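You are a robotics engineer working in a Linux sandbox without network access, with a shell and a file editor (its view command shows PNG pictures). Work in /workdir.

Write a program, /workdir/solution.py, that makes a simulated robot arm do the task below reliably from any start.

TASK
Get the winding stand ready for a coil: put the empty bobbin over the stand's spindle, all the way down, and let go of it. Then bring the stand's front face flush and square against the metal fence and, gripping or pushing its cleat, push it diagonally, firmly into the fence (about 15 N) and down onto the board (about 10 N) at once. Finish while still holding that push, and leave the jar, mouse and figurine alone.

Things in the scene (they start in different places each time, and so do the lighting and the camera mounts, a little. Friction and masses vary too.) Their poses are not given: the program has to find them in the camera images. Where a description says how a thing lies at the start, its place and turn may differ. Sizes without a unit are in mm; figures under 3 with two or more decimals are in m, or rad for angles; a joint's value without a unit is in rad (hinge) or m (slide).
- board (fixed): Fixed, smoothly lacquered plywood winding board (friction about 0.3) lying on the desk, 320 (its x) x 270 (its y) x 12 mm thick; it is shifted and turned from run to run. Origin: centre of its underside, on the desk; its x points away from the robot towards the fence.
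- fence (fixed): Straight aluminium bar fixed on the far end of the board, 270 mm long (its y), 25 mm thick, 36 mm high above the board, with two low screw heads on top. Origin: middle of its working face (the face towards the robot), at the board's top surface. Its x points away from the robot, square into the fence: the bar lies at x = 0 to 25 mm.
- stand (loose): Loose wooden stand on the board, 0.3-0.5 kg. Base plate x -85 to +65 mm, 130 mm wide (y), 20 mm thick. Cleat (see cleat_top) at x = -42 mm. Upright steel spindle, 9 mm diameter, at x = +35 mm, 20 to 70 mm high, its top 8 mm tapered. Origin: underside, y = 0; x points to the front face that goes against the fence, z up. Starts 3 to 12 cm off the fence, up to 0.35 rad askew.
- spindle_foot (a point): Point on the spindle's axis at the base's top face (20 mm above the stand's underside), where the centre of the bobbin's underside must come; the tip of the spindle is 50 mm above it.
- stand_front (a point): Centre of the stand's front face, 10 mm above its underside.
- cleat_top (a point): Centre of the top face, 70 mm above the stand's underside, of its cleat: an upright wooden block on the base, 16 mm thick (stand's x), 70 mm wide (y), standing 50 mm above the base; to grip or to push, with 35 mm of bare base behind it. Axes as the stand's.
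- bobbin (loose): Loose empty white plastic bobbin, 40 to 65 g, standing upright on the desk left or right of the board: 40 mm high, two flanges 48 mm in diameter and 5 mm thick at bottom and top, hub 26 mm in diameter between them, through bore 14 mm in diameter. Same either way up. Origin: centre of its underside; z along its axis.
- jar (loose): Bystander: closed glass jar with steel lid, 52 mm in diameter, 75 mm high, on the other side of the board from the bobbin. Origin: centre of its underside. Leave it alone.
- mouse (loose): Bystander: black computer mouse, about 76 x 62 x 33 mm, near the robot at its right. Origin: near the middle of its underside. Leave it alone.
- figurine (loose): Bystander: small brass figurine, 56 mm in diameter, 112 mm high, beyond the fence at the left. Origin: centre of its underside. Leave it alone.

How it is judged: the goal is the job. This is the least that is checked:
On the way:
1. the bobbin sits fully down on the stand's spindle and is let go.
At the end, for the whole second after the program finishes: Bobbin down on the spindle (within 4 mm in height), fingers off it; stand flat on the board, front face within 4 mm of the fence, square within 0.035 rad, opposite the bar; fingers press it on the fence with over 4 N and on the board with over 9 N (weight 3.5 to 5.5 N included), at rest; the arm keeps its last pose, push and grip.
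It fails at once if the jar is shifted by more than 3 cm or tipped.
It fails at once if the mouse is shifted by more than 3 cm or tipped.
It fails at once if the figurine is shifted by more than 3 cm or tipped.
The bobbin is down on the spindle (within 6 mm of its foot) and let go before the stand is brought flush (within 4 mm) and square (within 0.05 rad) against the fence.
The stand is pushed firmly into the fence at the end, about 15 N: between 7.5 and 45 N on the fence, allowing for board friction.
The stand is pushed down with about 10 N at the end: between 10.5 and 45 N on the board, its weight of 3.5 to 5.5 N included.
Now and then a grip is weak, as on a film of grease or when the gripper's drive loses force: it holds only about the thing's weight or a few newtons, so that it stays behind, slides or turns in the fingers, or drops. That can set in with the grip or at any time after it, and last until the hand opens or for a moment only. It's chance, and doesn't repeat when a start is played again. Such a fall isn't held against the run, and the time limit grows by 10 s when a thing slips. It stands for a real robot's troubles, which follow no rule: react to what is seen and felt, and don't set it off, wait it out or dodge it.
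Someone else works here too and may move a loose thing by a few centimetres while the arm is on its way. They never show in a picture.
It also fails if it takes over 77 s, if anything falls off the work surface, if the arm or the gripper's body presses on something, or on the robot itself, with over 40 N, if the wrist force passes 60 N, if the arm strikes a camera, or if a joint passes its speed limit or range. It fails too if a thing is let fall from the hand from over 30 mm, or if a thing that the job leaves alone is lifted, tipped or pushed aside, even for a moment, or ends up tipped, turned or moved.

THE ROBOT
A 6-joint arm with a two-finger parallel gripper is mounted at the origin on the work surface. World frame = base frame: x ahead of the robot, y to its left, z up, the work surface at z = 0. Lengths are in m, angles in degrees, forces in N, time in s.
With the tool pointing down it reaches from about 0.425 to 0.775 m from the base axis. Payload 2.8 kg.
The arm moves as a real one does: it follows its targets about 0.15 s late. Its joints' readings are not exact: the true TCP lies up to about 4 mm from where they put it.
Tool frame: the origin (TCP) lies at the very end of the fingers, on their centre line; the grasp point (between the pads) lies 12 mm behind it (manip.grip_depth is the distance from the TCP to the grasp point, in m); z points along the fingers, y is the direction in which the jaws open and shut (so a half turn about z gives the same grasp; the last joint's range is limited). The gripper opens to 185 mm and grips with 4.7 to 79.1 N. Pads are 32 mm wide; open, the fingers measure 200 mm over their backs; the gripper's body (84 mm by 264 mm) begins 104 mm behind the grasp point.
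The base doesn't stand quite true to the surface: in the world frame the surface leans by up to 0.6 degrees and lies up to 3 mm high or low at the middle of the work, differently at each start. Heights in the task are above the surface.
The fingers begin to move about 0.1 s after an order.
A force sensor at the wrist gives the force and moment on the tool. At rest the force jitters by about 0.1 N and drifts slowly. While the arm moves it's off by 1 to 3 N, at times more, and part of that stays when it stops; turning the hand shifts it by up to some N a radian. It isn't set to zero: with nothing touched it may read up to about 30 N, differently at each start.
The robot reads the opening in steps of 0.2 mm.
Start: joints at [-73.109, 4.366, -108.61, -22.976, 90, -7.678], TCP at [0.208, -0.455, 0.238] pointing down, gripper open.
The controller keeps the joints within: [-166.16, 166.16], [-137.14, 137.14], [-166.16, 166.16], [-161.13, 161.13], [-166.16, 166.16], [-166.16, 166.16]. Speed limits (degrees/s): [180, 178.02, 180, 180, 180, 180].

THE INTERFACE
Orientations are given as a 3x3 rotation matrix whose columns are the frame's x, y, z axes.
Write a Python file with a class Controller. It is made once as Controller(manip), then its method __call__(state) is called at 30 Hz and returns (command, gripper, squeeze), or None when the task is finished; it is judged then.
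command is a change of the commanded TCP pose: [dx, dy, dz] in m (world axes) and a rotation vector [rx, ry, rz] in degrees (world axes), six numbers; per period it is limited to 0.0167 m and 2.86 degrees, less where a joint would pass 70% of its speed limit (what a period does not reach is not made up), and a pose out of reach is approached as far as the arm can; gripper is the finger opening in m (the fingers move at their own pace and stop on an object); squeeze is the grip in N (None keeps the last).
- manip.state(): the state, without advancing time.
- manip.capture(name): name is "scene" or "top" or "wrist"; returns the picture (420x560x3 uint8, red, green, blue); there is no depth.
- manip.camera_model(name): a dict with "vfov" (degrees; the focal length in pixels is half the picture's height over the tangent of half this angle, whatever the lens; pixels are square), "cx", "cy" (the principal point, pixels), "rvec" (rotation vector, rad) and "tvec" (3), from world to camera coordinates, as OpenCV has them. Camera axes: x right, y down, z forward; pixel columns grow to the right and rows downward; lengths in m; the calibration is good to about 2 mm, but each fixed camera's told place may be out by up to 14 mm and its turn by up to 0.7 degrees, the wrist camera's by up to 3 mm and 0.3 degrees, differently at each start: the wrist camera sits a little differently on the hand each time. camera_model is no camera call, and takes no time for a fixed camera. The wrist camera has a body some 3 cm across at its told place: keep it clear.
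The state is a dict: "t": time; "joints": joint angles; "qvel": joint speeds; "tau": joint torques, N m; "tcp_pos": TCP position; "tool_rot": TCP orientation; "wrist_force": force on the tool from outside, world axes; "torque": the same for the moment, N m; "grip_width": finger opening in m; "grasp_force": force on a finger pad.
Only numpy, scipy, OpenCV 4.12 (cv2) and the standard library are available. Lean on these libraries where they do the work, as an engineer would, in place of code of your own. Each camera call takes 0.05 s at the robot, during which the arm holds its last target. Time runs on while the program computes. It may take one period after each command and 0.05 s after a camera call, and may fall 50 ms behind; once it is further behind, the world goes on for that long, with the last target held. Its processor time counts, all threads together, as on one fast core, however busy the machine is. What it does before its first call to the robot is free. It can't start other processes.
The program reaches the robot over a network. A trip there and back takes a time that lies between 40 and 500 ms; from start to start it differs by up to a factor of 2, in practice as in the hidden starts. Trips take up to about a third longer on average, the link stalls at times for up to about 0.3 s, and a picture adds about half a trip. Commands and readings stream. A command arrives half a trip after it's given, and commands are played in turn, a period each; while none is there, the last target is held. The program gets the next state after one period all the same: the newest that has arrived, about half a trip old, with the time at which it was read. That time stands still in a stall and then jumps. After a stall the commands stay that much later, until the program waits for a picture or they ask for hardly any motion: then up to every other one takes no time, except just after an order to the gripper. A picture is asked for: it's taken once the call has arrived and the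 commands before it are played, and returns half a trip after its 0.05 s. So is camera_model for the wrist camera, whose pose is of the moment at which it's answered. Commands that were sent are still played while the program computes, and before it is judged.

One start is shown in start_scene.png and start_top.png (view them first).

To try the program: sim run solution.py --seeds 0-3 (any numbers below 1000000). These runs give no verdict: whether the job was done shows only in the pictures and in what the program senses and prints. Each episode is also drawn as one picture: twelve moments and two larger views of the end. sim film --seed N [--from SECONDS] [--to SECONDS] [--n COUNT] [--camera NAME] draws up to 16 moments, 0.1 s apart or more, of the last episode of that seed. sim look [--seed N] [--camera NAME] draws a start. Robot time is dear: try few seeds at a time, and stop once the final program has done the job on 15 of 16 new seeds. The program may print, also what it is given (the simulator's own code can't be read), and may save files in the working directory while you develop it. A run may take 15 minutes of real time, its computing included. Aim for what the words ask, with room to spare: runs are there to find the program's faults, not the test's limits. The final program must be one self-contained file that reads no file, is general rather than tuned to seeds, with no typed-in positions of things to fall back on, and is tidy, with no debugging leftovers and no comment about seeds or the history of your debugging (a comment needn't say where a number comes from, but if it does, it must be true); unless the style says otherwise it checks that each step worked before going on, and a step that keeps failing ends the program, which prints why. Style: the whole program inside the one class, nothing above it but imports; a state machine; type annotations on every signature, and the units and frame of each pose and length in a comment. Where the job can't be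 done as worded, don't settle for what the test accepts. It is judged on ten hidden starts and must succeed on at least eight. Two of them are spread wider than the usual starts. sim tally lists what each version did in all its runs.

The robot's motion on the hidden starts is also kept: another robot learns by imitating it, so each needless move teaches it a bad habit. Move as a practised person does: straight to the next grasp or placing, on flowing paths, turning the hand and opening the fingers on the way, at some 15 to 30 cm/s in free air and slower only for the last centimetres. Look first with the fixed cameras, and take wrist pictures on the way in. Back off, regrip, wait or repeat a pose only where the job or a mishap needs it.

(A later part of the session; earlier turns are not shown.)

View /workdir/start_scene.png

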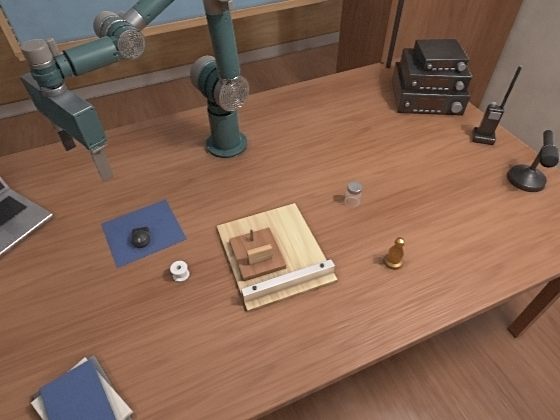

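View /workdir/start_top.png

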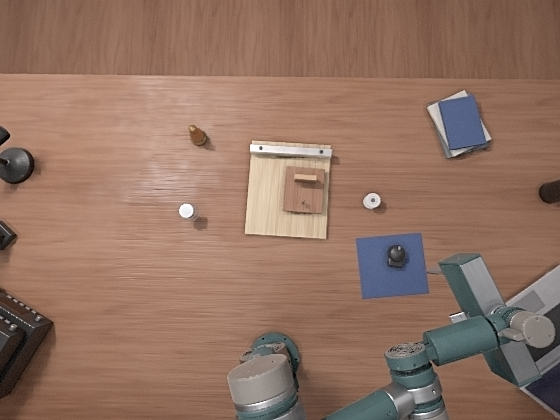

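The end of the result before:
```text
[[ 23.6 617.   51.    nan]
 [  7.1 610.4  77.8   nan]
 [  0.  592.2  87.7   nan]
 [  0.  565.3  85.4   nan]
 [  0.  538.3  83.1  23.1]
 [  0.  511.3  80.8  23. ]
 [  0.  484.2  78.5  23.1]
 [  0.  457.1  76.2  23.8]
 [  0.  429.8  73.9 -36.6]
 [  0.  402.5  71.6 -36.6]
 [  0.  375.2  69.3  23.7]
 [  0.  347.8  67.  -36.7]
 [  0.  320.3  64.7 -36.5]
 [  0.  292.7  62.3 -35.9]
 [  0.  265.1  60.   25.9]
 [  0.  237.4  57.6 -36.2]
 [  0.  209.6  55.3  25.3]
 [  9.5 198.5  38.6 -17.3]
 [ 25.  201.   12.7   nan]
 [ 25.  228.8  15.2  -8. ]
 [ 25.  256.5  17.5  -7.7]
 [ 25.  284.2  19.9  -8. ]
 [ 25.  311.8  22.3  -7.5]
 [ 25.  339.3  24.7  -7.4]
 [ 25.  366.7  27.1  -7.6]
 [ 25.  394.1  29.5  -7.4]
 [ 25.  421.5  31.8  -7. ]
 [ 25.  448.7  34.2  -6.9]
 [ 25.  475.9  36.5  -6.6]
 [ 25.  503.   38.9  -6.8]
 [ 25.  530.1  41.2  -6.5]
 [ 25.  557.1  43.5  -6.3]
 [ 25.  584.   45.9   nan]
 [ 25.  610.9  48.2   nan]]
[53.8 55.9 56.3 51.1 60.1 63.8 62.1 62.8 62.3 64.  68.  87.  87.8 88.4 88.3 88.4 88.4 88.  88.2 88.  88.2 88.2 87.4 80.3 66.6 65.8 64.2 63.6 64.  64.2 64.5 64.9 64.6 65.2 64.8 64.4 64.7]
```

```bash
cd /workdir; PYTHONPATH=dev python3 - <<'E'
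from ed import *
rep("from scipy.optimize","from scipy.ndimage import gaussian_filter1d, maximum_filter1d\nfrom scipy.optimize")
between("        steps = np.arange(-reach - 1","    def fit(",'''        steps = np.arange(-reach - 1, reach + 1.1, 0.5)
        x, y = (pixels.T[:, :, None] + normals.T[:, :, None] * steps).astype(np.float32)
        values = cv2.remap(image, x, y, cv2.INTER_LINEAR, borderMode=cv2.BORDER_REPLICATE)
        blur = max(1.5, reach / 6)   # steps; a long search heeds only broad falls, not thin lines
        blind = cv2.remap(hidden, x, y, cv2.INTER_NEAREST, borderValue=1)
        fall = -2.5 * blur * gaussian_filter1d(values, blur, order=1, mode="nearest")
        fall[maximum_filter1d(blind, 2 * int(1.5 * blur) + 1) > 0] = 0
        best = np.clip(fall.argmax(axis=1), 1, len(steps) - 2)
        before, peak, after = (fall[np.arange(len(best)), best + k] for k in (-1, 0, 1))
        found = (peak > least) & (peak >= np.maximum(before, after)) & (np.minimum(before, after) > 0)
        shift = steps[best] + 0.25 * (after - before) / np.maximum(2 * peak - before - after, 1e-6)
        middle = len(steps) // 2
        return np.where(found, shift, np.nan), ~blind[:, middle - 3:middle + 4].any(axis=1)

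''')
rep("        self.fence_error = 40                          # pixels by which the fence may be out in a wrist picture\n","")
between("        hidden = self.cover(view, in_front[:-1]","    def find_bobbin",'''        self.track_fence(view, in_front + [self.apply(stand, part) for part in (self.base, self.cleat)])
        return True

    def track_fence(self, view: View, in_front: list[np.ndarray]) -> None:
        """Update the fence's pose from whatever a wrist picture shows of it and of the board's outline."""
        far_end = self.apply(self.fence, self.box((0.0, 0.12), (-0.17, 0.17), (0.0, 0.036)))
        layers = [([self.bar[1::2]], np.maximum(view.grey, 0.68), 0.03, self.cover(view, in_front, 6)),
                  ([self.board], view.pale, 0.006, self.cover(view, in_front + [far_end], 6))]
        needed = 0.4
        guess = self.fence
        for reach in (10, 50):   # a far-off match must be clearly better than a near one
            fence, share = self.fit(view, guess, layers, (0.01, 0.01, *[self.FIXED] * 3, 0.01), (reach, 10, 4, 4))
            if share > needed:
                self.fence, needed = fence, share + 0.15

''')
rep('''        in_front = in_front + [self.apply(self.fence, self.bar)]   # the fence's face mirrors the stand
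''','''        ignored = in_front + [self.apply(self.fence, self.bar)]   # the fence's face mirrors the stand
''')
rep("-view.pale, self.cover(view, in_front), self.stand","-view.pale, self.cover(view, ignored), self.stand")
rep("self.cover(view, in_front + [self.apply(guess, self.cleat)])","self.cover(view, ignored + [self.apply(guess, self.cleat)])")
save()
E
cat > dev/t6.py <<'E'
from ld import load
import numpy as np,sys,cv2,glob,time
sys.path.insert(0,'..'); cv2.setNumThreads(1)
from solution import Controller
np.set_printoptions(precision=1,suppress=True,linewidth=200); rng=np.random.default_rng(0)
class C(Controller):
    def fit(s,*a):
        r=super().fit(*a); s.sh.append(round(r[1],2)); return r
bad=n=0;T=0
for key in [f[5:13] for f in sorted(glob.glob('logs/*'))]:
    L,P,F=load(key); out=[]
    for j,p in enumerate(P[:7]):
        fs=[x for x in F if x[0]==j]
        if not p['hand'] or not any(len(x[4])==1 for x in fs): continue
        c=C(None);c.board=p['board'];c.sh=[];v=c.make_view(p['im'],p['lens'],p['cam'],p['hand'])
        S=[x for x in fs if len(x[4])==1][0][2]; c.stand=S
        front=[c.apply(fs[0][2],q) for q in c.spool] if p['state']=='carry_bobbin' else c.seated_spool()
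        early=p['state'] in('carry_bobbin','reach_cleat')
        args=(.002,.07) if early else (1e-5,.03,False)
        c.fence=p['fence'].copy(); c.track_stand(v,front,*args); S=c.stand.copy();F0=c.fence.copy(); sh=list(c.sh)
        es=[];ef=[]
        for k in range(8):
            a=rng.uniform(0,6.3);r=.05 if early else .008
            c.stand=S@c.frame([r*np.cos(a),r*np.sin(a),0],rng.uniform(-1,1)*r*5)
            a=rng.uniform(0,6.3);r=.022 if early else .008;c.fence=F0@c.frame([r*np.cos(a),r*np.sin(a),0],rng.uniform(-.015,.015))
            t=time.process_time();ok=c.track_stand(v,front,*args);T=max(T,time.process_time()-t)
            es.append(np.linalg.norm(c.stand[:3,3]-S[:3,3])*1e3 if ok else 99);d=np.linalg.inv(F0)@c.fence;ef.append((abs(d[0,3])*1e3,abs(np.degrees(c.heading(d)))))
        c.stand=S;c.fence=F0;g=c.gap_and_skew()
        print(key,p['state'][:6],sh,'stand',np.sort(es)[-3:],'fence x',np.sort([e[0] for e in ef])[-3:],'yaw %.1f'%max(e[1] for e in ef),'gap %.1f skew %.2f'%(g[0]*1e3,np.degrees(g[1])) if not early else '')
print(T)
E
cd dev; python3 t6.py; python3 t1.py | grep -c "True True True"
```

```text
46848217 carry_ [0.93, 0.87, 0.87] stand [0. 0. 0.] fence x [ 0.  21.3 22. ] yaw 0.1 
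46848217 reach_ [0.91, 0.56, 0.56] stand [0.1 0.1 0.1] fence x [0.1 0.3 0.4] yaw 0.4 
46848217 press_ [0.97, 0.64, 0.55] stand [0. 0. 0.] fence x [0. 0. 0.] yaw 0.0 gap -0.9 skew 0.30
46946824 carry_ [0.96, 0.84, 0.84] stand [0.1 0.1 0.1] fence x [0. 0. 0.] yaw 0.0 
46946824 reach_ [1.0, 0.76, 0.77] stand [0.  0.  0.2] fence x [0. 0. 0.] yaw 0.0 
46946824 turn_s [0.99, 0.67, 0.67] stand [0.1 0.1 0.1] fence x [0. 0. 0.] yaw 0.0 gap 19.9 skew -0.31
46946824 press_ [1.0, 0.74, 0.74] stand [0.1 0.1 0.1] fence x [0. 0. 0.] yaw 0.0 gap 0.4 skew -0.61
47003046 carry_ [0.99, 0.34, 0.68] stand [0. 0. 0.] fence x [0.1 0.1 0.1] yaw 0.0 
47003046 reach_ [0.99, 0.67, 0.67] stand [0. 0. 0.] fence x [ 0.   0.  21.9] yaw 0.1 
47003046 turn_s [0.96, 0.69, 0.69] stand [0. 0. 0.] fence x [0. 0. 0.] yaw 0.0 gap 19.2 skew -0.23
47003046 press_ [0.94, 0.79, 0.79] stand [0. 0. 0.] fence x [0. 0. 0.] yaw 0.0 gap 1.3 skew -0.46
47406160 carry_ [0.96, 0.89, 0.89] stand [0.  0.  0.1] fence x [0. 0. 0.] yaw 0.0 
47406160 reach_ [0.99, 0.81, 0.81] stand [0. 0. 0.] fence x [0. 0. 0.] yaw 0.0 
47406160 turn_s [0.91, 0.81, 0.81] stand [0. 0. 0.] fence x [0. 0. 0.] yaw 0.0 gap 16.8 skew -0.61
47406160 press_ [0.9, 0.96, 0.96] stand [0. 0. 0.] fence x [0. 0. 0.] yaw 0.0 gap -0.7 skew -0.22
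47993607 carry_ [1.0, 0.75, 0.74] stand [0. 0. 0.] fence x [0. 0. 0.] yaw 0.0 
47993607 reach_ [0.99, 0.69, 0.69] stand [0. 0. 0.] fence x [0. 0. 0.] yaw 0.0 
47993607 turn_s [0.99, 0.66, 0.66] stand [0.  0.1 0.2] fence x [0. 0. 0.] yaw 0.0 gap 18.8 skew -0.04
47993607 press_ [0.98, 0.71, 0.71] stand [0. 0. 0.] fence x [0. 0. 0.] yaw 0.0 gap 1.2 skew -0.03
48051882 carry_ [1.0, 0.48, 0.48] stand [0. 0. 0.] fence x [0. 0. 0.] yaw 0.1 
48051882 reach_ [0.93, 1.0, 1.0] stand [0.3 0.3 0.3] fence x [0.1 0.1 0.1] yaw 0.0 
48051882 turn_s [0.97, 0.57, 0.57] stand [0.4 0.4 0.5] fence x [0.1 0.1 0.1] yaw 0.1 gap 18.2 skew -0.17
48051882 press_ [0.94, 0.59, 0.59] stand [0. 0. 0.] fence x [0. 0. 0.] yaw 0.0 gap -0.6 skew -0.93
48248987 carry_ [0.99, 0.66, 0.66] stand [0. 0. 0.] fence x [0. 0. 0.] yaw 0.0 
48248987 reach_ [0.99, 0.68, 0.68] stand [0.1 0.1 0.1] fence x [0.1 0.1 0.1] yaw 0.0 
48248987 turn_s [0.93, 0.62, 0.62] stand [0. 0. 0.] fence x [0. 0. 0.] yaw 0.0 gap 13.2 skew -0.77
48248987 press_ [1.01, 0.57, 0.58] stand [0. 0. 0.] fence x [0. 0. 0.] yaw 0.0 gap -0.9 skew -0.31
48453394 carry_ [1.0, 0.24, 0.71] stand [0. 0. 0.] fence x [0.1 0.2 1. ] yaw 0.1 
48453394 reach_ [0.96, 0.59, 0.59] stand [0.1 0.1 0.3] fence x [0.  0.1 0.2] yaw 0.1 
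48453394 turn_s [0.98, 0.59, 0.59] stand [0. 0. 0.] fence x [0.  0.  0.1] yaw 0.0 gap 16.1 skew 0.57
48453394 press_ [0.99, 0.34, 0.34] stand [0. 0. 0.] fence x [5.  5.  5.4] yaw 0.7 gap -0.1 skew 0.05
48916891 carry_ [0.86, 0.76, 0.76] stand [0. 0. 0.] fence x [0. 0. 0.] yaw 0.0 
48916891 reach_ [0.97, 0.68, 0.68] stand [0. 0. 0.] fence x [0. 0. 0.] yaw 0.0 
48916891 turn_s [0.88, 0.68, 0.68] stand [0.2 0.2 0.2] fence x [0. 0. 0.] yaw 0.0 gap 18.9 skew -0.01
48987198 carry_ [0.99, 0.68, 0.68] stand [0. 0. 0.] fence x [0. 0. 0.] yaw 0.0 
48987198 reach_ [1.0, 0.7, 0.7] stand [0.1 0.1 0.1] fence x [0.  0.1 0.1] yaw 0.0 
48987198 turn_s [1.0, 0.79, 0.79] stand [0.  0.  0.1] fence x [0. 0. 0.] yaw 0.0 gap 15.3 skew 0.25
48987198 press_ [1.0, 0.89, 0.89] stand [0. 0. 0.] fence x [0. 0. 0.] yaw 0.0 gap -3.6 skew -0.37
48987198 regrip [1.0, 0.82, 0.82] stand [0. 0. 0.] fence x [0. 0. 0.] yaw 0.0 gap -10.2 skew -0.21
49089517 carry_ [1.01, 0.61, 0.59] stand [0.4 0.4 0.5] fence x [16.2 21.1 22. ] yaw 0.6 
49089517 reach_ [1.01, 0.55, 0.55] stand [0.  0.  0.1] fence x [1.4 1.4 1.4] yaw 0.8 
49089517 turn_s [0.92, 0.59, 0.59] stand [0.  0.  0.2] fence x [0. 0. 0.] yaw 0.0 gap 14.0 skew -1.76
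49089517 press_ [0.96, 0.56, 0.56] stand [0. 0. 0.] fence x [0. 0. 0.] yaw 0.0 gap 1.9 skew -0.21
49173938 carry_ [0.94, 0.95, 0.95] stand [0.1 0.2 0.2] fence x [0. 0. 0.] yaw 0.0 
49173938 reach_ [1.0, 0.83, 0.83] stand [0.2 0.2 0.2] fence x [0.  0.1 0.1] yaw 0.1 
49173938 turn_s [0.92, 0.69, 0.69] stand [0.2 0.2 0.2] fence x [0.1 0.1 0.1] yaw 0.1 gap 19.3 skew -0.91
49173938 press_ [1.0, 0.93, 0.93] stand [0. 0. 0.] fence x [0. 0. 0.] yaw 0.0 gap -0.2 skew -0.59
49563092 carry_ [0.99, 0.97, 0.97] stand [0. 0. 0.] fence x [ 0.1  0.1 21.6] yaw 0.1 
49563092 reach_ [0.98, 0.86, 0.86] stand [0.1 0.1 0.1] fence x [21.8 21.9 22. ] yaw 0.2 
49563092 turn_s [1.0, 0.65, 0.65] stand [0.  0.  0.1] fence x [0. 0. 0.] yaw 0.0 gap 20.7 skew -0.02
49563092 press_ [0.98, 0.66, 0.66] stand [0. 0. 0.] fence x [0. 0. 0.] yaw 0.0 gap -1.5 skew 0.55
49596007 carry_ [0.99, 0.38, 0.71] stand [0. 0. 0.] fence x [0. 0. 0.] yaw 0.0 
49596007 reach_ [1.0, 0.53, 0.53] stand [0.1 0.1 0.1] fence x [0.1 0.1 0.1] yaw 0.1 
49596007 turn_s [1.0, 0.69, 0.69] stand [0. 0. 0.] fence x [0. 0. 0.] yaw 0.0 gap 16.7 skew 0.20
49783568 carry_ [0.98, 0.0, 0.46] stand [0. 0. 0.] fence x [0. 0. 0.] yaw 0.0 
49783568 reach_ [0.95, 0.73, 0.73] stand [0.1 0.1 0.1] fence x [0.  0.1 0.1] yaw 0.0 
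49783568 turn_s [0.99, 0.5, 0.51] stand [0. 0. 0.] fence x [0. 0. 0.] yaw 0.0 gap 19.8 skew -0.51
49783568 press_ [0.97, 0.42, 0.42] stand [0. 0. 0.] fence x [0. 0. 0.] yaw 0.0 gap 0.4 skew -0.52
49863496 carry_ [0.96, 0.52, 0.92] stand [0.  0.  0.1] fence x [0. 0. 0.] yaw 0.0 
49863496 reach_ [0.99, 0.74, 0.75] stand [0.1 0.1 0.1] fence x [24.9 24.9 25.1] yaw 0.8 
49863496 press_ [0.81, 0.0, 0.98] stand [0.  0.  0.1] fence x [0. 0. 0.] yaw 0.0 gap 1.8 skew -0.33
50284833 carry_ [1.0, 0.07, 0.45] stand [0. 0. 0.] fence x [0. 0. 0.] yaw 0.0 
50284833 reach_ [0.99, 0.68, 0.68] stand [0. 0. 0.] fence x [0. 0. 0.] yaw 0.0 
50284833 turn_s [1.0, 0.61, 0.61] stand [0. 0. 0.] fence x [0. 0. 0.] yaw 0.0 gap 23.3 skew -0.56
50284833 press_ [0.99, 0.66, 0.66] stand [0. 0. 0.] fence x [0. 0. 0.] yaw 0.0 gap -0.4 skew -0.67
50837278 carry_ [0.93, 0.13, 0.6] stand [0.1 0.1 0.1] fence x [0.  0.  0.1] yaw 0.2 
50837278 reach_ [1.0, 0.22, 0.52] stand [0.1 0.1 0.1] fence x [0. 0. 0.] yaw 0.0 
50837278 turn_s [1.0, 0.0, 0.56] stand [0.1 0.1 0.1] fence x [0. 0. 0.] yaw 0.0 gap 4.6 skew -1.49
50837278 press_ [0.79, 0.0, 0.52] stand [0.1 0.1 0.1] fence x [0. 0. 0.] yaw 0.1 gap -0.4 skew -1.46
50837278 regrip [0.74, 0.0, 0.58] stand [0.1 0.1 0.1] fence x [0.  0.  0.2] yaw 0.4 gap -0.9 skew -0.75
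0.04268777000000057
30
```

```bash
cd /workdir/dev; cat > t7.py <<'E'
from ld import load
import numpy as np,sys,cv2,glob,time
sys.path.insert(0,'..'); cv2.setNumThreads(1)
from solution import Controller
ims=[]
for key in [f[5:13] for f in sorted(glob.glob('logs/*'))]:
    L,P,F=load(key); out=[]; y0=None
    for j,p in enumerate(P[:8]):
        fs=[x for x in F if x[0]==j]
        if not p['hand'] or not any(len(x[4])==1 for x in fs): continue
        c=Controller(None);c.board=p['board'];v=c.make_view(p['im'],p['lens'],p['cam'],p['hand'])
        if y0 is None: y0=c.heading(p['fence'])
        S=[x for x in fs if len(x[4])==1][0][2]; c.stand=S
        front=[c.apply(fs[0][2],q) for q in c.spool] if p['state']=='carry_bobbin' else c.seated_spool()
        c.fence=[x for x in fs if len(x[4])==2][0][1].copy(); front+= [c.apply(S,c.base),c.apply(S,c.cleat)]
        c.track_fence(v,front); far=c.apply(c.fence,c.box((0,.12),(-.17,.17),(0,.036)));o=p['state'][:4]
        for l in (([c.bar[1::2]],v.grey,.03,c.cover(v,front,6)),([c.board],v.pale,.006,c.cover(v,front+[far],6))):
            q,s=c.fit(v,c.fence,[l],(.01,.01,.003,1e-5,1e-5,.01),(8,4,4))
            o+=' %5.2f(%.1f)'%(np.degrees(c.heading(q)-y0),s)
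        o+=' j%5.2f'%np.degrees(c.heading(c.fence)-y0)
        if p['state'] in('turn_stand','press_stand'):
            R=p['now']['tool_rot'];o+=' s-h%5.2f'%((np.degrees(c.heading(S)-c.heading(R))+45)%90-45)
        out.append(o)
        if key in('49089517','50837278','48453394','49783568') and p['state']=='turn_stand' and len(ims)<4:
            im=np.hstack([p['im'][...,::-1],np.dstack([np.clip((v.grey-.5)*500,0,255).astype('u1')]*3)]).copy()
            for q in (c.bar[1::2],c.board): cv2.polylines(im,[(cv2.convexHull(c.project(v.matrix@c.fence,q).astype('f4'))*16).astype('i4')],True,(0,255,0),1,cv2.LINE_AA,4)
            ims.append(im)
    print(key,' | '.join(out[:4]))
cv2.imwrite('../z.png',np.vstack([np.hstack(ims[:2]),np.hstack(ims[2:])]))
E
python3 t7.py
```

View /workdir/z.png

```text
46848217 carr  0.35(0.0)  0.28(1.0) j 0.35 | reac  0.12(1.0)  0.21(1.0) j 0.15 | pres  0.30(1.0) -0.22(0.0) j-0.22 s-h 0.21
46946824 carr  0.43(1.0)  0.44(1.0) j 0.45 | reac  0.44(0.9)  0.50(1.0) j 0.57 | turn  0.52(1.0)  0.07(1.0) j 0.62 s-h-0.13 | pres  0.54(1.0)  0.33(0.7) j 0.83 s-h-0.59
47003046 carr -0.71(1.0) -0.89(1.0) j-0.82 | reac -0.76(0.9) -0.92(1.0) j-0.92 | turn -0.80(1.0) -0.98(1.0) j-0.84 s-h-0.22 | pres -0.64(1.0) -0.92(1.0) j-0.66 s-h-0.45
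47406160 carr  0.10(1.0)  0.01(1.0) j-0.02 | reac -0.02(1.0)  0.04(1.0) j-0.11 | turn -0.04(1.0) -0.09(1.0) j-0.02 s-h-0.33 | pres -0.09(1.0) -0.06(1.0) j 0.04 s-h-0.42
47993607 carr -0.11(1.0) -0.27(1.0) j-0.17 | reac -0.10(1.0) -0.35(1.0) j-0.21 | turn -0.25(1.0) -0.48(1.0) j-0.25 s-h-0.11 | pres -0.25(1.0) -0.60(1.0) j-0.30 s-h-0.12
48051882 carr -0.47(1.0) -0.39(1.0) j-0.66 | reac -0.58(0.0) -0.57(1.0) j-0.58 | turn -0.70(1.0) -0.43(1.0) j-0.49 s-h-0.21 | pres -0.55(1.0) -0.08(0.7) j 0.20 s-h-0.28
48248987 carr  0.31(1.0)  0.16(1.0) j 0.18 | reac  0.19(1.0)  0.18(1.0) j 0.17 | turn  0.36(1.0)  0.29(1.0) j 0.69 s-h-0.11 | pres  0.31(1.0)  0.35(1.0) j 0.90 s-h-0.35
48453394 carr  0.38(1.0) -0.23(1.0) j 0.47 | reac -0.13(1.0) -0.24(1.0) j-0.22 | turn -0.09(1.0) -0.46(1.0) j-0.52 s-h 0.08 | pres -0.19(1.0) -0.46(0.9) j-0.42 s-h 0.20
48916891 carr -0.15(1.0)  0.12(0.6) j-0.11 | reac -0.21(1.0)  0.08(1.0) j-0.19 | turn -0.24(1.0)  0.16(1.0) j-0.19 s-h-0.14 | pres -0.23(1.0)  0.24(1.0) j-0.14 s-h-0.39
48987198 carr  0.33(0.0)  0.83(1.0) j 0.33 | reac  0.89(0.9)  0.57(1.0) j 1.14 | turn  0.65(1.0)  0.76(1.0) j 0.88 s-h 0.25 | pres  1.08(1.0)  0.80(1.0) j 0.95 s-h 0.07
49089517 carr  0.84(0.0) -0.06(1.0) j 0.84 | reac  0.10(0.7)  0.04(1.0) j-0.02 | turn  0.44(1.0) -0.31(1.0) j 0.85 s-h-0.17 | pres  0.41(1.0) -0.09(0.9) j 0.94 s-h-0.23
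49173938 carr  0.18(1.0)  0.01(1.0) j 0.15 | reac  0.03(1.1)  0.01(1.0) j-0.23 | turn  0.04(1.0)  0.06(1.0) j 0.28 s-h-0.32 | pres  0.16(1.0)  0.51(0.0) j 0.51 s-h-0.58
49563092 carr -0.93(0.0) -0.70(1.0) j-0.93 | reac -0.49(0.0) -0.56(1.0) j-0.49 | turn -0.26(1.0) -0.64(1.0) j-0.32 s-h 0.09 | pres -0.36(1.0) -0.89(0.0) j-0.89 s-h 0.18
49596007 carr -0.00(1.0) -0.25(1.0) j-0.11 | reac -0.08(1.0) -0.22(1.0) j 0.04 | turn -0.04(1.0) -0.55(1.0) j-0.23 s-h 0.10 | pres  0.01(1.0) -0.61(0.0) j-0.61 s-h 0.14
49783568 carr  0.22(0.9) -0.32(0.5) j 0.09 | reac  0.43(1.0) -0.16(1.0) j 0.39 | turn  0.27(1.0) -0.37(1.0) j 0.84 s-h-0.21 | pres  0.29(1.0) -0.30(1.0) j 0.99 s-h-0.46
49863496 carr  0.56(1.0)  0.65(1.0) j 0.61 | reac  0.68(0.0)  0.49(1.0) j 0.68 | pres  0.53(1.0)  0.41(0.0) j 0.41 s-h-0.06
50284833 carr  0.32(1.0)  0.02(1.0) j 0.36 | reac  0.05(1.1)  0.06(1.0) j-0.02 | turn  0.46(1.0)  0.24(1.0) j 0.58 s-h-0.06 | pres  0.33(1.0)  1.03(0.0) j 1.03 s-h-0.28
50837278 carr  0.39(1.0)  0.42(1.0) j 0.57 | reac  0.38(0.7)  0.18(1.0) j 0.23 | turn  0.73(1.0)  0.35(0.7) j 1.45 s-h-0.18 | pres  0.73(1.0)  1.39(0.0) j 1.39 s-h-0.53
```

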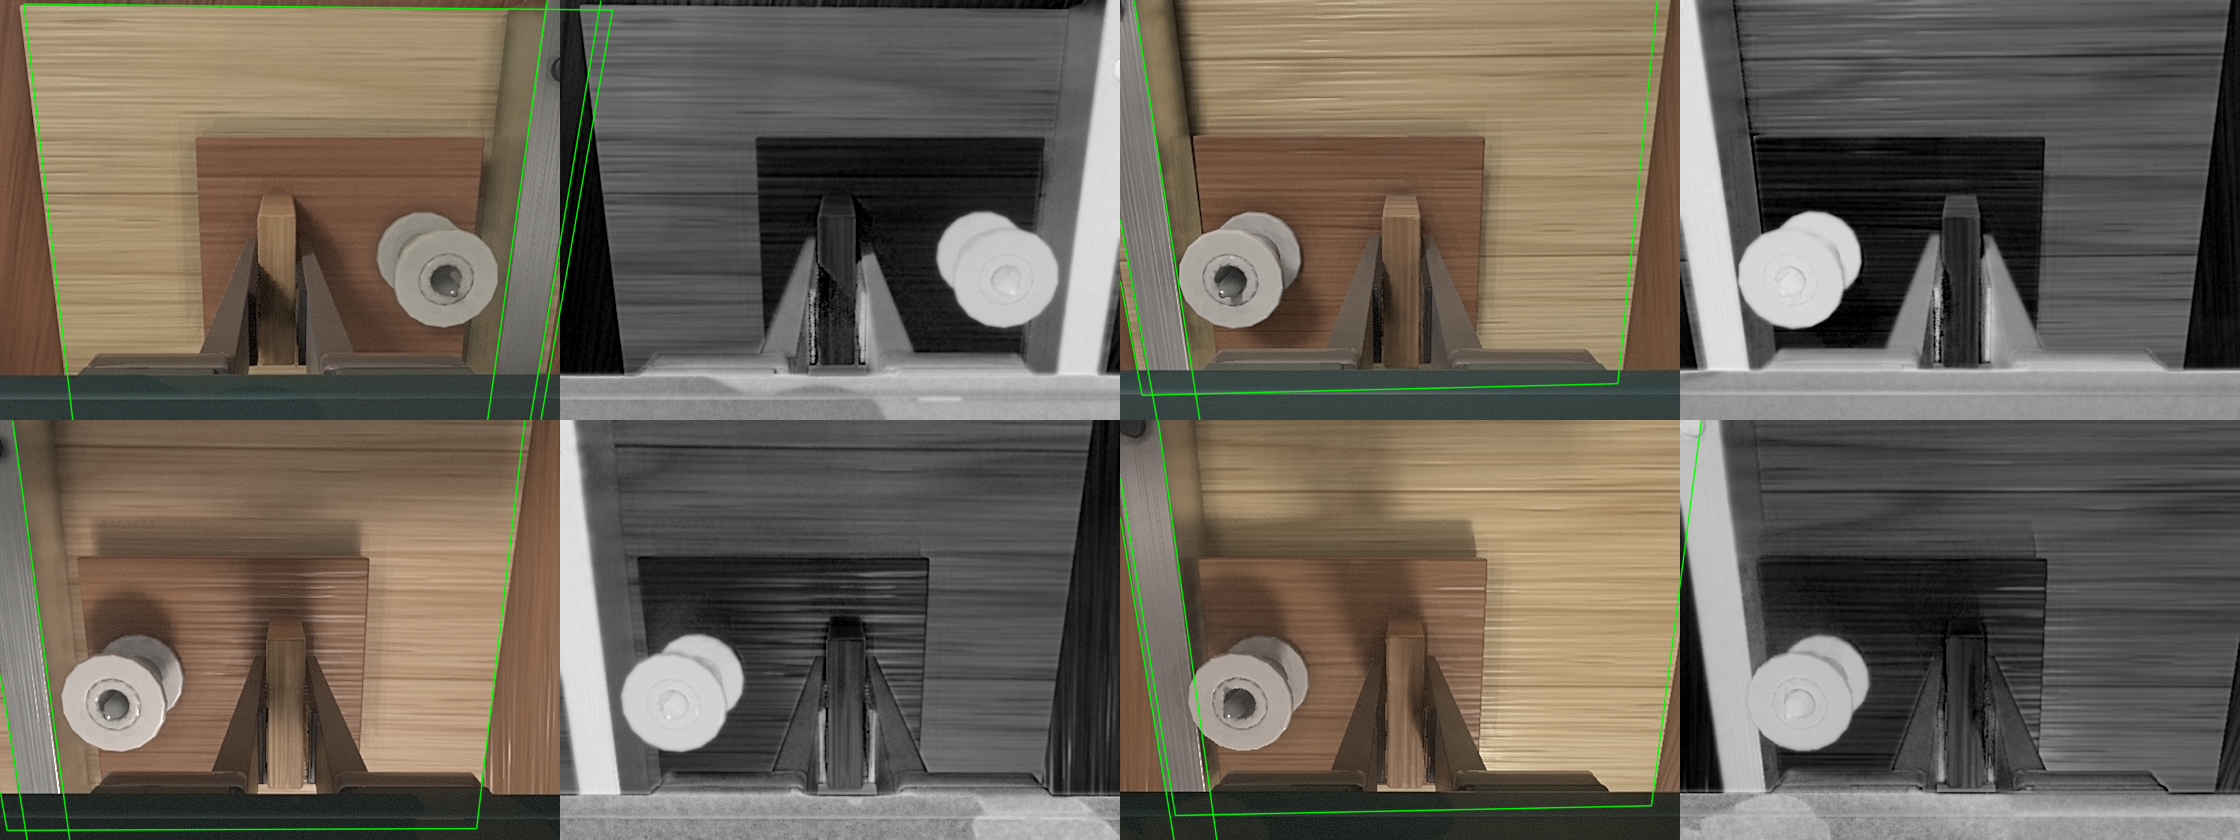

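```bash
cd /workdir; PYTHONPATH=dev python3 - <<'E'
from ed import *
between("    def track_fence","    def find_bobbin",'''    def track_fence(self, view: View, in_front: list[np.ndarray]) -> None:
        """Update the fence's pose from the board's outline and, if it is in the wrist picture, from the bar."""
        far_end = self.apply(self.fence, self.box((0.0, 0.12), (-0.17, 0.17), (0.0, 0.036)))
        board = ([self.board], view.pale, 0.006, self.cover(view, in_front + [far_end], 6))
        bar = ([self.bar[1::2]], np.maximum(view.grey, 0.68), 0.03, self.cover(view, in_front, 6))
        for layer in (board, bar):
            for reach in (10, 50):
                fence, share = self.fit(view, self.fence, layer, (0.01, 0.01, 0.001, self.FIXED, self.FIXED, 0.01),
                                        (reach, 10, 4, 4))
                if share > 0.8:
                    self.fence = self.frame([*fence[:2, 3], self.fence[2, 3]], self.heading(fence))
                    break

''')
between("    def fit(","    def find_rectangle",'''    def fit(self, view: View, guess: np.ndarray, model: tuple, spread: Sequence[float],
            reaches: Sequence[int]) -> tuple[np.ndarray, float]:
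        """Refine a world pose until the model's silhouette lies on the picture's edges.

        model is (convex parts, image that is higher inside them, least fall at an edge, hidden mask).
        spread is how far the guess may be out along (m) and about (rad) its own axes; reaches are the
        search distances (pixels) of the rounds. Returns the pose and the share of the silhouette confirmed.
        """
        def posed(change: np.ndarray) -> np.ndarray:
            move = self.frame(change[:3] * spread[:3])
            move[:3, :3] = cv2.Rodrigues(change[3:] * spread[3:])[0]
            return guess @ move

        def misfit(change: np.ndarray) -> np.ndarray:
            gaps = np.sum((self.project(view.matrix @ posed(change), points) - pixels) * normals, axis=1) - shift
            return np.r_[np.arcsinh(gaps[found] / max(reach / 6, 0.7)), change]

        parts, image, least, hidden = model
        best, share = np.zeros(6), 0.0
        for reach in reaches:
            matrix = view.matrix @ posed(best)
            points, normals = self.outline(matrix, parts)
            pixels = self.project(matrix, points)
            shift, in_sight = self.find_edges(image, hidden, pixels, normals, reach, least)
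            found = np.isfinite(shift)
            if found.sum() < 12:
                return guess, 0.0
            result = least_squares(misfit, best, method="lm", xtol=1e-3, ftol=1e-3)
            best, share = result.x, np.sum(np.abs(result.fun[:-6]) < 1.4) / max(in_sight.sum(), 20)
        return posed(best), float(share)

''')
import ed,re
ed.s=re.sub(r"\[(\((?:self\.spool|\[self\.\w+(?:\[1::2\])?\]), -?view\.\w+, [\d.]+, (?:view\.)?hidden\))\]",r"\1",ed.s)
rep("guess, [layer], (0.01","guess, layer, (0.01")
ed.s=ed.s.replace("layer","model")
# clutter
rep("        hidden: np.ndarray   # 1","        clutter: np.ndarray  # 1 on brass and on black things\n        hidden: np.ndarray   # 1")
rep('''        view = self.View(matrix, (green - blue / 2) / high, low / high, 2 * low - high, np.zeros(red.shape, np.uint8))
''','''        clutter = ((blue < 0.4 * red) | ((high < 90) & (low > 0.75 * high))).astype(np.uint8)
        view = self.View(matrix, (green - blue / 2) / high, low / high, 2 * low - high, clutter, np.zeros_like(clutter))
''')
rep('''        self.bobbin = bobbin
        return "reach_bobbin"

    def reach_bobbin''','''        self.bobbin = bobbin
        flat, grid = self.plan_view(view, view.clutter, self.fence @ self.frame([-0.12, 0, 0.025]), (0.35, 0.65), 0.006)
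        rows, columns = np.nonzero(flat)
        points = self.apply(grid, np.c_[columns, rows, 0 * rows])
        self.bystanders = points[np.linalg.norm(points[:, :2] - bobbin[:2, 3], axis=1) > 0.035]
        return "reach_bobbin"

    def reach_bobbin''')
rep("        self.grip_height = 0.0 ","        self.bystanders = np.zeros((0, 3))             # m, world: points on things to keep clear of\n        self.lookout = 0.0                             # m, added height for a look that has failed\n        self.grip_height = 0.0 ")
between("    def bobbin_yaw","    def stand_path",'''    def bobbin_yaw(self) -> float:
        """Hand yaw (world) for taking the bobbin: with room for the fingers, else as the cleat will need it."""
        spindle = self.box((0.031, 0.039), (-0.004, 0.004), (0.020, 0.070))
        points = np.vstack([self.bystanders, self.apply(self.fence, self.top_points(self.bar)),
                            *(self.apply(self.stand, self.top_points(p)) for p in (self.base, self.cleat, spindle))])
        points = points[points[:, 2] > self.bobbin[2, 3] + self.BOBBIN_GRIP - 0.008]
        wanted, bearing = self.cleat_yaws()[0], np.arctan2(self.bobbin[1, 3], self.bobbin[0, 3])
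        options = []
        for yaw in np.clip(wanted + np.radians(np.arange(-100, 101, 10)), bearing - 2.6, bearing + 2.6):
            local = np.abs(self.apply(np.linalg.inv(self.frame(self.bobbin[:3, 3], yaw)), points)[:, :2])
            beyond = np.abs(local - [0, self.BOBBIN_OPENING / 2 + 0.008]) - [0.016, 0.008]
            room = np.linalg.norm(np.maximum(beyond, 0), axis=1).min(initial=0.02)
            options.append((1.2 * abs(yaw - wanted) + abs(yaw - self.hand[3]) - 250 * room, yaw))
        return min(options)[1]

''')
rep('''    @staticmethod
    def cylinder''','''    def top_points(self, box: np.ndarray) -> np.ndarray:
        """Points (m) about 6 mm apart over the top of a box."""
        x, y = (np.linspace(a, b, int((b - a) / 0.006) + 2) for a, b in zip(box[0, :2], box[-1, :2]))
        return self.box(x, y, box[-1, 2:])

    @staticmethod
    def cylinder''')
rep("[0, 0, self.BOBBIN_GRIP], self.hand[3], 0.026)","[0, 0, self.BOBBIN_GRIP], self.bobbin_yaw(), 0.026)")
# paths
between("        gain = min(self.ACCELERATION","            done += self.speed",'''        gain = min(self.ACCELERATION, max(speed / 0.25, 0.1))
        directions = moves[:, :3] / np.maximum(lengths, 1e-9)[:, None]
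        bends = np.linalg.norm(np.diff(directions, axis=0), axis=1) / np.maximum(lengths[1:], 1e-9)
        limits = np.r_[speed ** 2, 2 * self.ACCELERATION / np.maximum(bends, 1e-3), end_speed ** 2]   # (m/s)^2
        while done < along[-1]:
            if stop and stop():
                self.speed = 0.0
                return False
            braking = np.sqrt(np.min((limits + 2 * gain * (along - done))[along > done]))
            self.speed = min(speed, self.speed + gain * self.PERIOD, max(braking, 0.01))
''')
rep("0.6 * (height - start[2])","0.3 * (height - start[2])")
# threading
rep("        self.zero = self.now[\"wrist_force\"]\n        heights","        self.zero, self.squeeze = self.now[\"wrist_force\"], 9.0   # a light hold lets the bobbin give way\n        heights")
rep("self.raised(seated, 0.006)], 0.10, 0.015","self.raised(seated, 0.004)], 0.10, 0.012")
rep("self.raised(seated, -0.007)], 0.015","self.raised(seated, -0.008)], 0.012")
rep("self.force()[2] > 3.5","self.force()[2] > 3.0 + 20 * self.speed")
rep("[0, 0, 0.072 + self.held[2, 3]]","[0, 0, 0.072 + self.held[2, 3] + self.lookout]")
rep("        if not (yield from self.fly(hover, self.cleat_yaws()[0], hover[2] + 0.012","        self.squeeze = 14.0\n        if not (yield from self.fly(hover, self.cleat_yaws()[0], hover[2] + 0.012")
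rep("+ [0, 0, 0.056]","+ [0, 0, 0.056 + self.lookout]")
rep('''        if share < 0.5 or abs(stand[2, 3] - guess[2, 3]) > 0.016:
            return False
        self.stand = stand
''','''        if share < 0.55 or abs(stand[2, 3] - guess[2, 3]) > 0.016:
            self.lookout = min(self.lookout + 0.04, 0.12)
            return False
        self.stand, self.lookout = stand, 0.0
''')
# press
rep('''            settled = touching and -3.0 < error[0] < 2.0 and -3.5 < error[1] < 2.5
''','''            excess = 3.0 if self.now["t"] < deadline - 7.0 else 8.0
            settled = touching and np.all((-excess < error) & (error < [2.0, 2.5]))
''')
rep('''                rate[1] -= 0.5 * max(rate[0], 0)   # pushing forwards also presses down
''','''                rate[1] -= 0.5 * max(rate[0], 0)   # pushing forwards also presses down
                rate[1] = 0.002 if push[1] < 0.4 * push[0] else rate[1]   # still sliding down the fence
''')
rep('''            turn = np.clip(yaw - self.hand[3], -0.002, 0.002)
''','''            if self.stale > 1:
                rate[:] = 0.0
            turn = np.clip(yaw - self.hand[3], -0.002, 0.002)
''')
rep('''        self.now = state
        return next''','''        self.stale = self.stale + 1 if state["t"] == self.now.get("t") else 0
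        self.now = state
        return next''')
rep("        self.tries: Counter","        self.stale = 0                                 # periods since a new state last came\n        self.tries: Counter")
rep('''            if not settled:
                steady_since = self.now["t"]
''','''            if not settled or np.abs(push - steady_push).max() > 2.0:
                steady_since, steady_push = self.now["t"], push
''')
rep('''        steady_since, deadline = self.now["t"], self.now["t"] + 14.0''','''        steady_since, steady_push, deadline = self.now["t"], np.zeros(2), self.now["t"] + 14.0''')
between('    def recover_bobbin','    def reach_cleat','''    def recover_bobbin(self) -> State:
        """Open the hand and find out where the bobbin has come to rest."""
        self.opening = self.BOBBIN_OPENING
        yield from self.pause(0.3)
        if self.hand[2] < 0.10:
            yield from self.follow([self.hand, self.raised(self.hand, 0.10 - self.hand[2])], 0.2)
        yield from self.grip(self.BOBBIN_OPENING, 20.0)
        view = yield from self.wrist_view()
        bobbin = self.find_bobbin(view, self.frame([*self.hand[:2], 0]), (0.25, 0.25))
        if bobbin is None:
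            yield from self.pause(1.0)
            self.top_view()
            yield from self.wrist_view()
            return self.mishap("lost", "done")
        self.bobbin = bobbin
        if np.linalg.norm(self.apply(self.stand, self.SPINDLE_FOOT)[:2] - bobbin[:2, 3]) < 0.012:
            return "reach_cleat"
        return "grasp_bobbin" if np.linalg.norm(self.hand[:2] - bobbin[:2, 3]) < 0.03 else "reach_bobbin"

''')
save()
t=open('dev/tail.py').read()
t=t.replace("def fit(s, view, guess, layers,","def fit(s, view, guess, model,").replace("super().fit(view, guess, layers,","super().fit(view, guess, model,").replace("[q for l in layers for q in l[0]]","list(model[0])+([model[0][0]] if model[0][0] is s.board or len(model[0][0])==4 else [])")
t=t.replace("        s.L.append(('tick'","""        if r is None and s.cur == 'press_stand' and s.extra < 30:
            s.extra += 1; r = (np.zeros(6), s.opening, s.squeeze)
            f = s.force(); s.hold.append([-f @ s.fence[:3, 0], f[2]])
            if s.extra == 30: print('hold fwd %.1f..%.1f down %.1f..%.1f' % (*np.percentile(np.array(s.hold)[:, 0], [0, 100]), *np.percentile(np.array(s.hold)[:, 1], [0, 100])), 'gap %.1f skew %.2f' % (s.gap_and_skew()[0] * 1e3, np.degrees(s.gap_and_skew()[1])))
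        s.L.append(('tick'""").replace("s.f = None;","s.f = None; s.extra = 0; s.hold = [];").replace("if g is not None else 'survey'","if g is not None else (s.cur or 'survey')")
open('dev/tail.py','w').write(t)
E
grep -n "self.fit(" solution.py; cd dev; python3 t6.py | awk '{print}' | cut -c1-170; python3 t1.py | grep -c "True True True"
```

```text
159:        bobbin, share = self.fit(view, self.tool() @ self.held, (self.spool, view.grey, 0.04, view.hidden),
687:        board, _ = self.fit(view, board, ([self.plywood], view.pale, 0.006, view.hidden), in_plane, (4, 2))
691:        self.fence, share = self.fit(view, fence, ([self.bar[1::2]], view.grey, 0.03, view.hidden), in_plane, (3, 2))
703:            stand, share = self.fit(view, guess, model, (0.01, 0.01, *[self.FIXED] * 3, 0.1), (4, 2))
721:        stand, share = self.fit(view, guess, ([self.base], -view.pale, 0.005, hidden),
739:                fence, share = self.fit(view, self.fence, model, (0.01, 0.01, 0.001, self.FIXED, self.FIXED, 0.01),
753:        bobbin, share = self.fit(view, self.frame(self.apply(grid, [*place, -0.040])),
761:        bobbin, share = self.fit(view, foot, (self.spool, view.grey, 0.04, view.hidden),
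46848217 carry_ [0.93, 0.98, 0.0, 0.0] stand [0. 0. 0.] fence x [0. 0. 0.] yaw 0.0 
46848217 reach_ [0.91, 0.99, 1.01] stand [0.1 0.1 0.1] fence x [0. 0. 0.] yaw 0.0 
46848217 press_ [0.97, 0.0, 0.0, 0.94] stand [0.1 0.1 0.1] fence x [0.2 0.2 0.3] yaw 0.0 gap 2.7 skew -0.02
46946824 carry_ [0.96, 1.04, 1.0] stand [0.1 0.1 0.1] fence x [0. 0. 0.] yaw 0.0 
46946824 reach_ [1.0, 1.0, 0.93] stand [0.  0.1 0.1] fence x [0. 0. 0.] yaw 0.0 
46946824 turn_s [0.99, 1.0, 1.03] stand [0.1 0.1 0.1] fence x [0. 0. 0.] yaw 0.0 gap 20.9 skew -0.24
46946824 press_ [1.0, 0.7, 0.0, 1.01] stand [0. 0. 0.] fence x [0.1 0.1 0.1] yaw 0.0 gap 3.2 skew -0.32
47003046 carry_ [0.99, 0.2, 1.0, 0.89] stand [0. 0. 0.] fence x [0. 0. 0.] yaw 0.0 
47003046 reach_ [0.99, 1.0, 0.9] stand [0. 0. 0.] fence x [0.  0.  0.1] yaw 0.0 
47003046 turn_s [0.96, 1.0, 1.01] stand [0. 0. 0.] fence x [0.1 0.1 0.1] yaw 0.0 gap 21.0 skew -0.37
47003046 press_ [0.94, 1.0, 0.97] stand [0. 0. 0.] fence x [0. 0. 0.] yaw 0.0 gap 4.0 skew -0.58
47406160 carry_ [0.96, 1.0, 1.02] stand [0.  0.  0.1] fence x [0. 0. 0.] yaw 0.0 
47406160 reach_ [0.99, 1.0, 1.0] stand [0. 0. 0.] fence x [0. 0. 0.] yaw 0.0 
47406160 turn_s [0.91, 1.0, 1.01] stand [0.  0.  0.1] fence x [0. 0. 0.] yaw 0.0 gap 17.9 skew -0.64
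47406160 press_ [0.9, 1.0, 1.01] stand [0. 0. 0.] fence x [0. 0. 0.] yaw 0.0 gap 1.8 skew -0.14
47993607 carry_ [1.0, 1.0, 1.0] stand [0. 0. 0.] fence x [0. 0. 0.] yaw 0.0 
47993607 reach_ [0.99, 1.0, 1.02] stand [0. 0. 0.] fence x [0. 0. 0.] yaw 0.0 
47993607 turn_s [0.99, 1.0, 1.0] stand [0.  0.1 0.2] fence x [0.1 0.1 0.1] yaw 0.0 gap 18.7 skew -0.03
47993607 press_ [0.98, 1.04, 1.01] stand [0. 0. 0.] fence x [0.  0.1 0.1] yaw 0.0 gap 1.9 skew -0.10
48051882 carry_ [1.0, 1.0, 1.0] stand [0. 0. 0.] fence x [0. 0. 0.] yaw 0.0 
48051882 reach_ [0.93, 1.0, 0.0, 0.0] stand [0.3 0.3 0.3] fence x [0.1 0.1 0.1] yaw 0.0 
48051882 turn_s [0.97, 1.0, 0.87] stand [0.4 0.4 0.5] fence x [0. 0. 0.] yaw 0.0 gap 19.8 skew -0.01
48051882 press_ [0.94, 0.7, 0.0, 0.96] stand [0.1 0.1 0.1] fence x [0.1 0.1 0.1] yaw 0.0 gap 3.0 skew -0.49
48248987 carry_ [0.99, 0.96, 0.76, 0.76] stand [0. 0. 0.] fence x [0. 0. 0.] yaw 0.0 
48248987 reach_ [0.99, 0.99, 1.0] stand [0.1 0.1 0.1] fence x [0. 0. 0.] yaw 0.0 
48248987 turn_s [0.93, 0.0, 1.0, 1.03] stand [0. 0. 0.] fence x [0.  0.  0.1] yaw 0.0 gap 15.4 skew -0.55
48248987 press_ [1.01, 1.04, 1.0] stand [0. 0. 0.] fence x [0.1 0.1 0.1] yaw 0.0 gap 2.7 skew 0.06
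48453394 carry_ [1.0, 0.32, 1.0, 1.05] stand [0. 0. 0.] fence x [0. 0. 0.] yaw 0.0 
48453394 reach_ [0.96, 1.0, 0.97] stand [0.1 0.1 0.3] fence x [0.  0.  0.1] yaw 0.0 
48453394 turn_s [0.98, 1.0, 0.77, 0.77] stand [0. 0. 0.] fence x [0. 0. 0.] yaw 0.0 gap 13.4 skew 0.51
48453394 press_ [0.99, 0.9, 0.93] stand [0. 0. 0.] fence x [0.1 0.1 0.1] yaw 0.0 gap 2.5 skew 0.07
48916891 carry_ [0.86, 0.67, 0.68, 1.0] stand [0. 0. 0.] fence x [0.  0.  0.1] yaw 0.0 
48916891 reach_ [0.97, 1.0, 1.01] stand [0. 0. 0.] fence x [0.  0.1 0.1] yaw 0.0 
48916891 turn_s [0.88, 1.0, 1.01] stand [0.2 0.2 0.2] fence x [0. 0. 0.] yaw 0.0 gap 19.6 skew 0.01
48987198 carry_ [0.99, 1.02, 0.0, 0.0] stand [0. 0. 0.] fence x [0.  0.  0.1] yaw 0.0 
48987198 reach_ [1.0, 0.98, 1.0] stand [0.1 0.1 0.1] fence x [0.  0.1 0.1] yaw 0.0 
48987198 turn_s [1.0, 1.0, 1.03] stand [0. 0. 0.] fence x [0. 0. 0.] yaw 0.0 gap 16.9 skew 0.28
48987198 press_ [1.0, 1.0, 1.02] stand [0. 0. 0.] fence x [0. 0. 0.] yaw 0.0 gap -2.9 skew -0.43
48987198 regrip [1.0, 1.0, 0.84] stand [0. 0. 0.] fence x [0. 0. 0.] yaw 0.0 gap -8.8 skew -0.40
49089517 carry_ [1.01, 1.0, 0.0, 0.0] stand [0.4 0.4 0.5] fence x [ 0.  21.1 22. ] yaw 0.0 
49089517 reach_ [1.01, 1.0, 0.7, 0.7] stand [0.  0.  0.1] fence x [17.5 20.  21.3] yaw 0.0 
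49089517 turn_s [0.92, 1.0, 1.04] stand [0.  0.  0.2] fence x [0. 0. 0.] yaw 0.0 gap 16.7 skew -1.47
49089517 press_ [0.96, 0.95, 0.98] stand [0. 0. 0.] fence x [0.1 0.1 0.1] yaw 0.0 gap 5.5 skew 0.18
49173938 carry_ [0.94, 1.02, 1.0] stand [0.1 0.2 0.2] fence x [0.1 0.1 0.2] yaw 0.0 
49173938 reach_ [1.0, 1.0, 1.06] stand [0.2 0.2 0.2] fence x [0.1 0.1 0.1] yaw 0.0 
49173938 turn_s [0.92, 1.0, 0.97] stand [0.2 0.2 0.2] fence x [0.1 0.1 0.1] yaw 0.0 gap 21.2 skew -0.75
49173938 press_ [1.0, 0.0, 0.0, 1.0] stand [0. 0. 0.] fence x [0.1 0.1 0.1] yaw 0.0 gap 2.4 skew -0.36
49563092 carry_ [0.99, 1.0, 0.0, 0.0] stand [0. 0. 0.] fence x [ 0.  15.6 21.6] yaw 0.0 
49563092 reach_ [0.98, 0.97, 0.0, 0.0] stand [0.1 0.1 0.1] fence x [21.8 21.9 22. ] yaw 0.8 
49563092 turn_s [1.0, 1.04, 0.95] stand [0. 0. 0.] fence x [0.1 0.1 0.1] yaw 0.0 gap 21.4 skew -0.06
49563092 press_ [0.98, 0.0, 0.0, 0.96] stand [0. 0. 0.] fence x [0.2 0.2 0.3] yaw 0.0 gap 2.0 skew 0.24
49596007 carry_ [0.99, 0.36, 1.0, 0.79, 0.8] stand [0. 0. 0.] fence x [0. 0. 0.] yaw 0.0 
49596007 reach_ [1.0, 1.0, 0.97] stand [0.1 0.1 0.1] fence x [0. 0. 0.] yaw 0.0 
49596007 turn_s [1.0, 1.0, 1.01] stand [0. 0. 0.] fence x [0.1 0.1 0.1] yaw 0.0 gap 18.6 skew 0.11
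49783568 carry_ [0.98, 0.0, 0.49, 0.0, 0.95] stand [0. 0. 0.] fence x [0.1 0.1 0.1] yaw 0.1 
49783568 reach_ [0.95, 0.98, 1.0] stand [0.1 0.1 0.1] fence x [0.  0.1 0.1] yaw 0.0 
49783568 turn_s [0.99, 1.0, 0.79, 0.79] stand [0. 0. 0.] fence x [4.4 4.5 7.9] yaw 0.7 gap 18.2 skew 0.71
49783568 press_ [0.97, 1.0, 0.97] stand [0. 0. 0.] fence x [0.1 0.1 0.2] yaw 0.0 gap 5.0 skew -0.01
49863496 carry_ [0.96, 0.94, 0.0, 1.03] stand [0.  0.  0.1] fence x [0. 0. 0.] yaw 0.0 
49863496 reach_ [0.99, 0.99, 0.0, 0.0] stand [0.1 0.1 0.1] fence x [25.4 25.4 25.4] yaw 0.1 
49863496 press_ [0.81, 0.0, 0.0, 0.0, 1.0] stand [0.  0.  0.1] fence x [0.1 0.1 0.1] yaw 0.0 gap 3.1 skew -0.25
50284833 carry_ [1.0, 0.27, 0.98, 0.84] stand [0. 0. 0.] fence x [0. 0. 0.] yaw 0.0 
50284833 reach_ [0.99, 1.0, 1.05] stand [0. 0. 0.] fence x [0. 0. 0.] yaw 0.0 
50284833 turn_s [1.0, 1.0, 0.95] stand [0. 0. 0.] fence x [0.  0.1 0.1] yaw 0.0 gap 24.2 skew -0.53
50284833 press_ [0.99, 0.0, 0.0, 0.95] stand [0. 0. 0.] fence x [0. 0. 0.] yaw 0.0 gap 3.2 skew -0.24
50837278 carry_ [0.93, 1.0, 0.0, 0.93] stand [0.1 0.1 0.1] fence x [0. 0. 0.] yaw 0.0 
50837278 reach_ [1.0, 0.97, 0.09, 0.63] stand [0.1 0.1 0.1] fence x [19.5 20.5 21.9] yaw 0.1 
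50837278 turn_s [1.0, 0.0, 0.0, 0.0, 0.95] stand [0. 0. 0.] fence x [0.1 0.1 0.1] yaw 0.0 gap 8.2 skew -1.06
50837278 press_ [0.79, 0.0, 0.0, 0.0, 0.91] stand [0.1 0.1 0.1] fence x [0.1 0.2 0.2] yaw 0.0 gap 3.9 skew -1.05
50837278 regrip [0.74, 0.0, 0.0, 0.0, 0.9] stand [0. 0. 0.] fence x [0.1 0.1 0.1] yaw 0.0 gap 4.3 skew -0.79
0.049162790000000456
30
```

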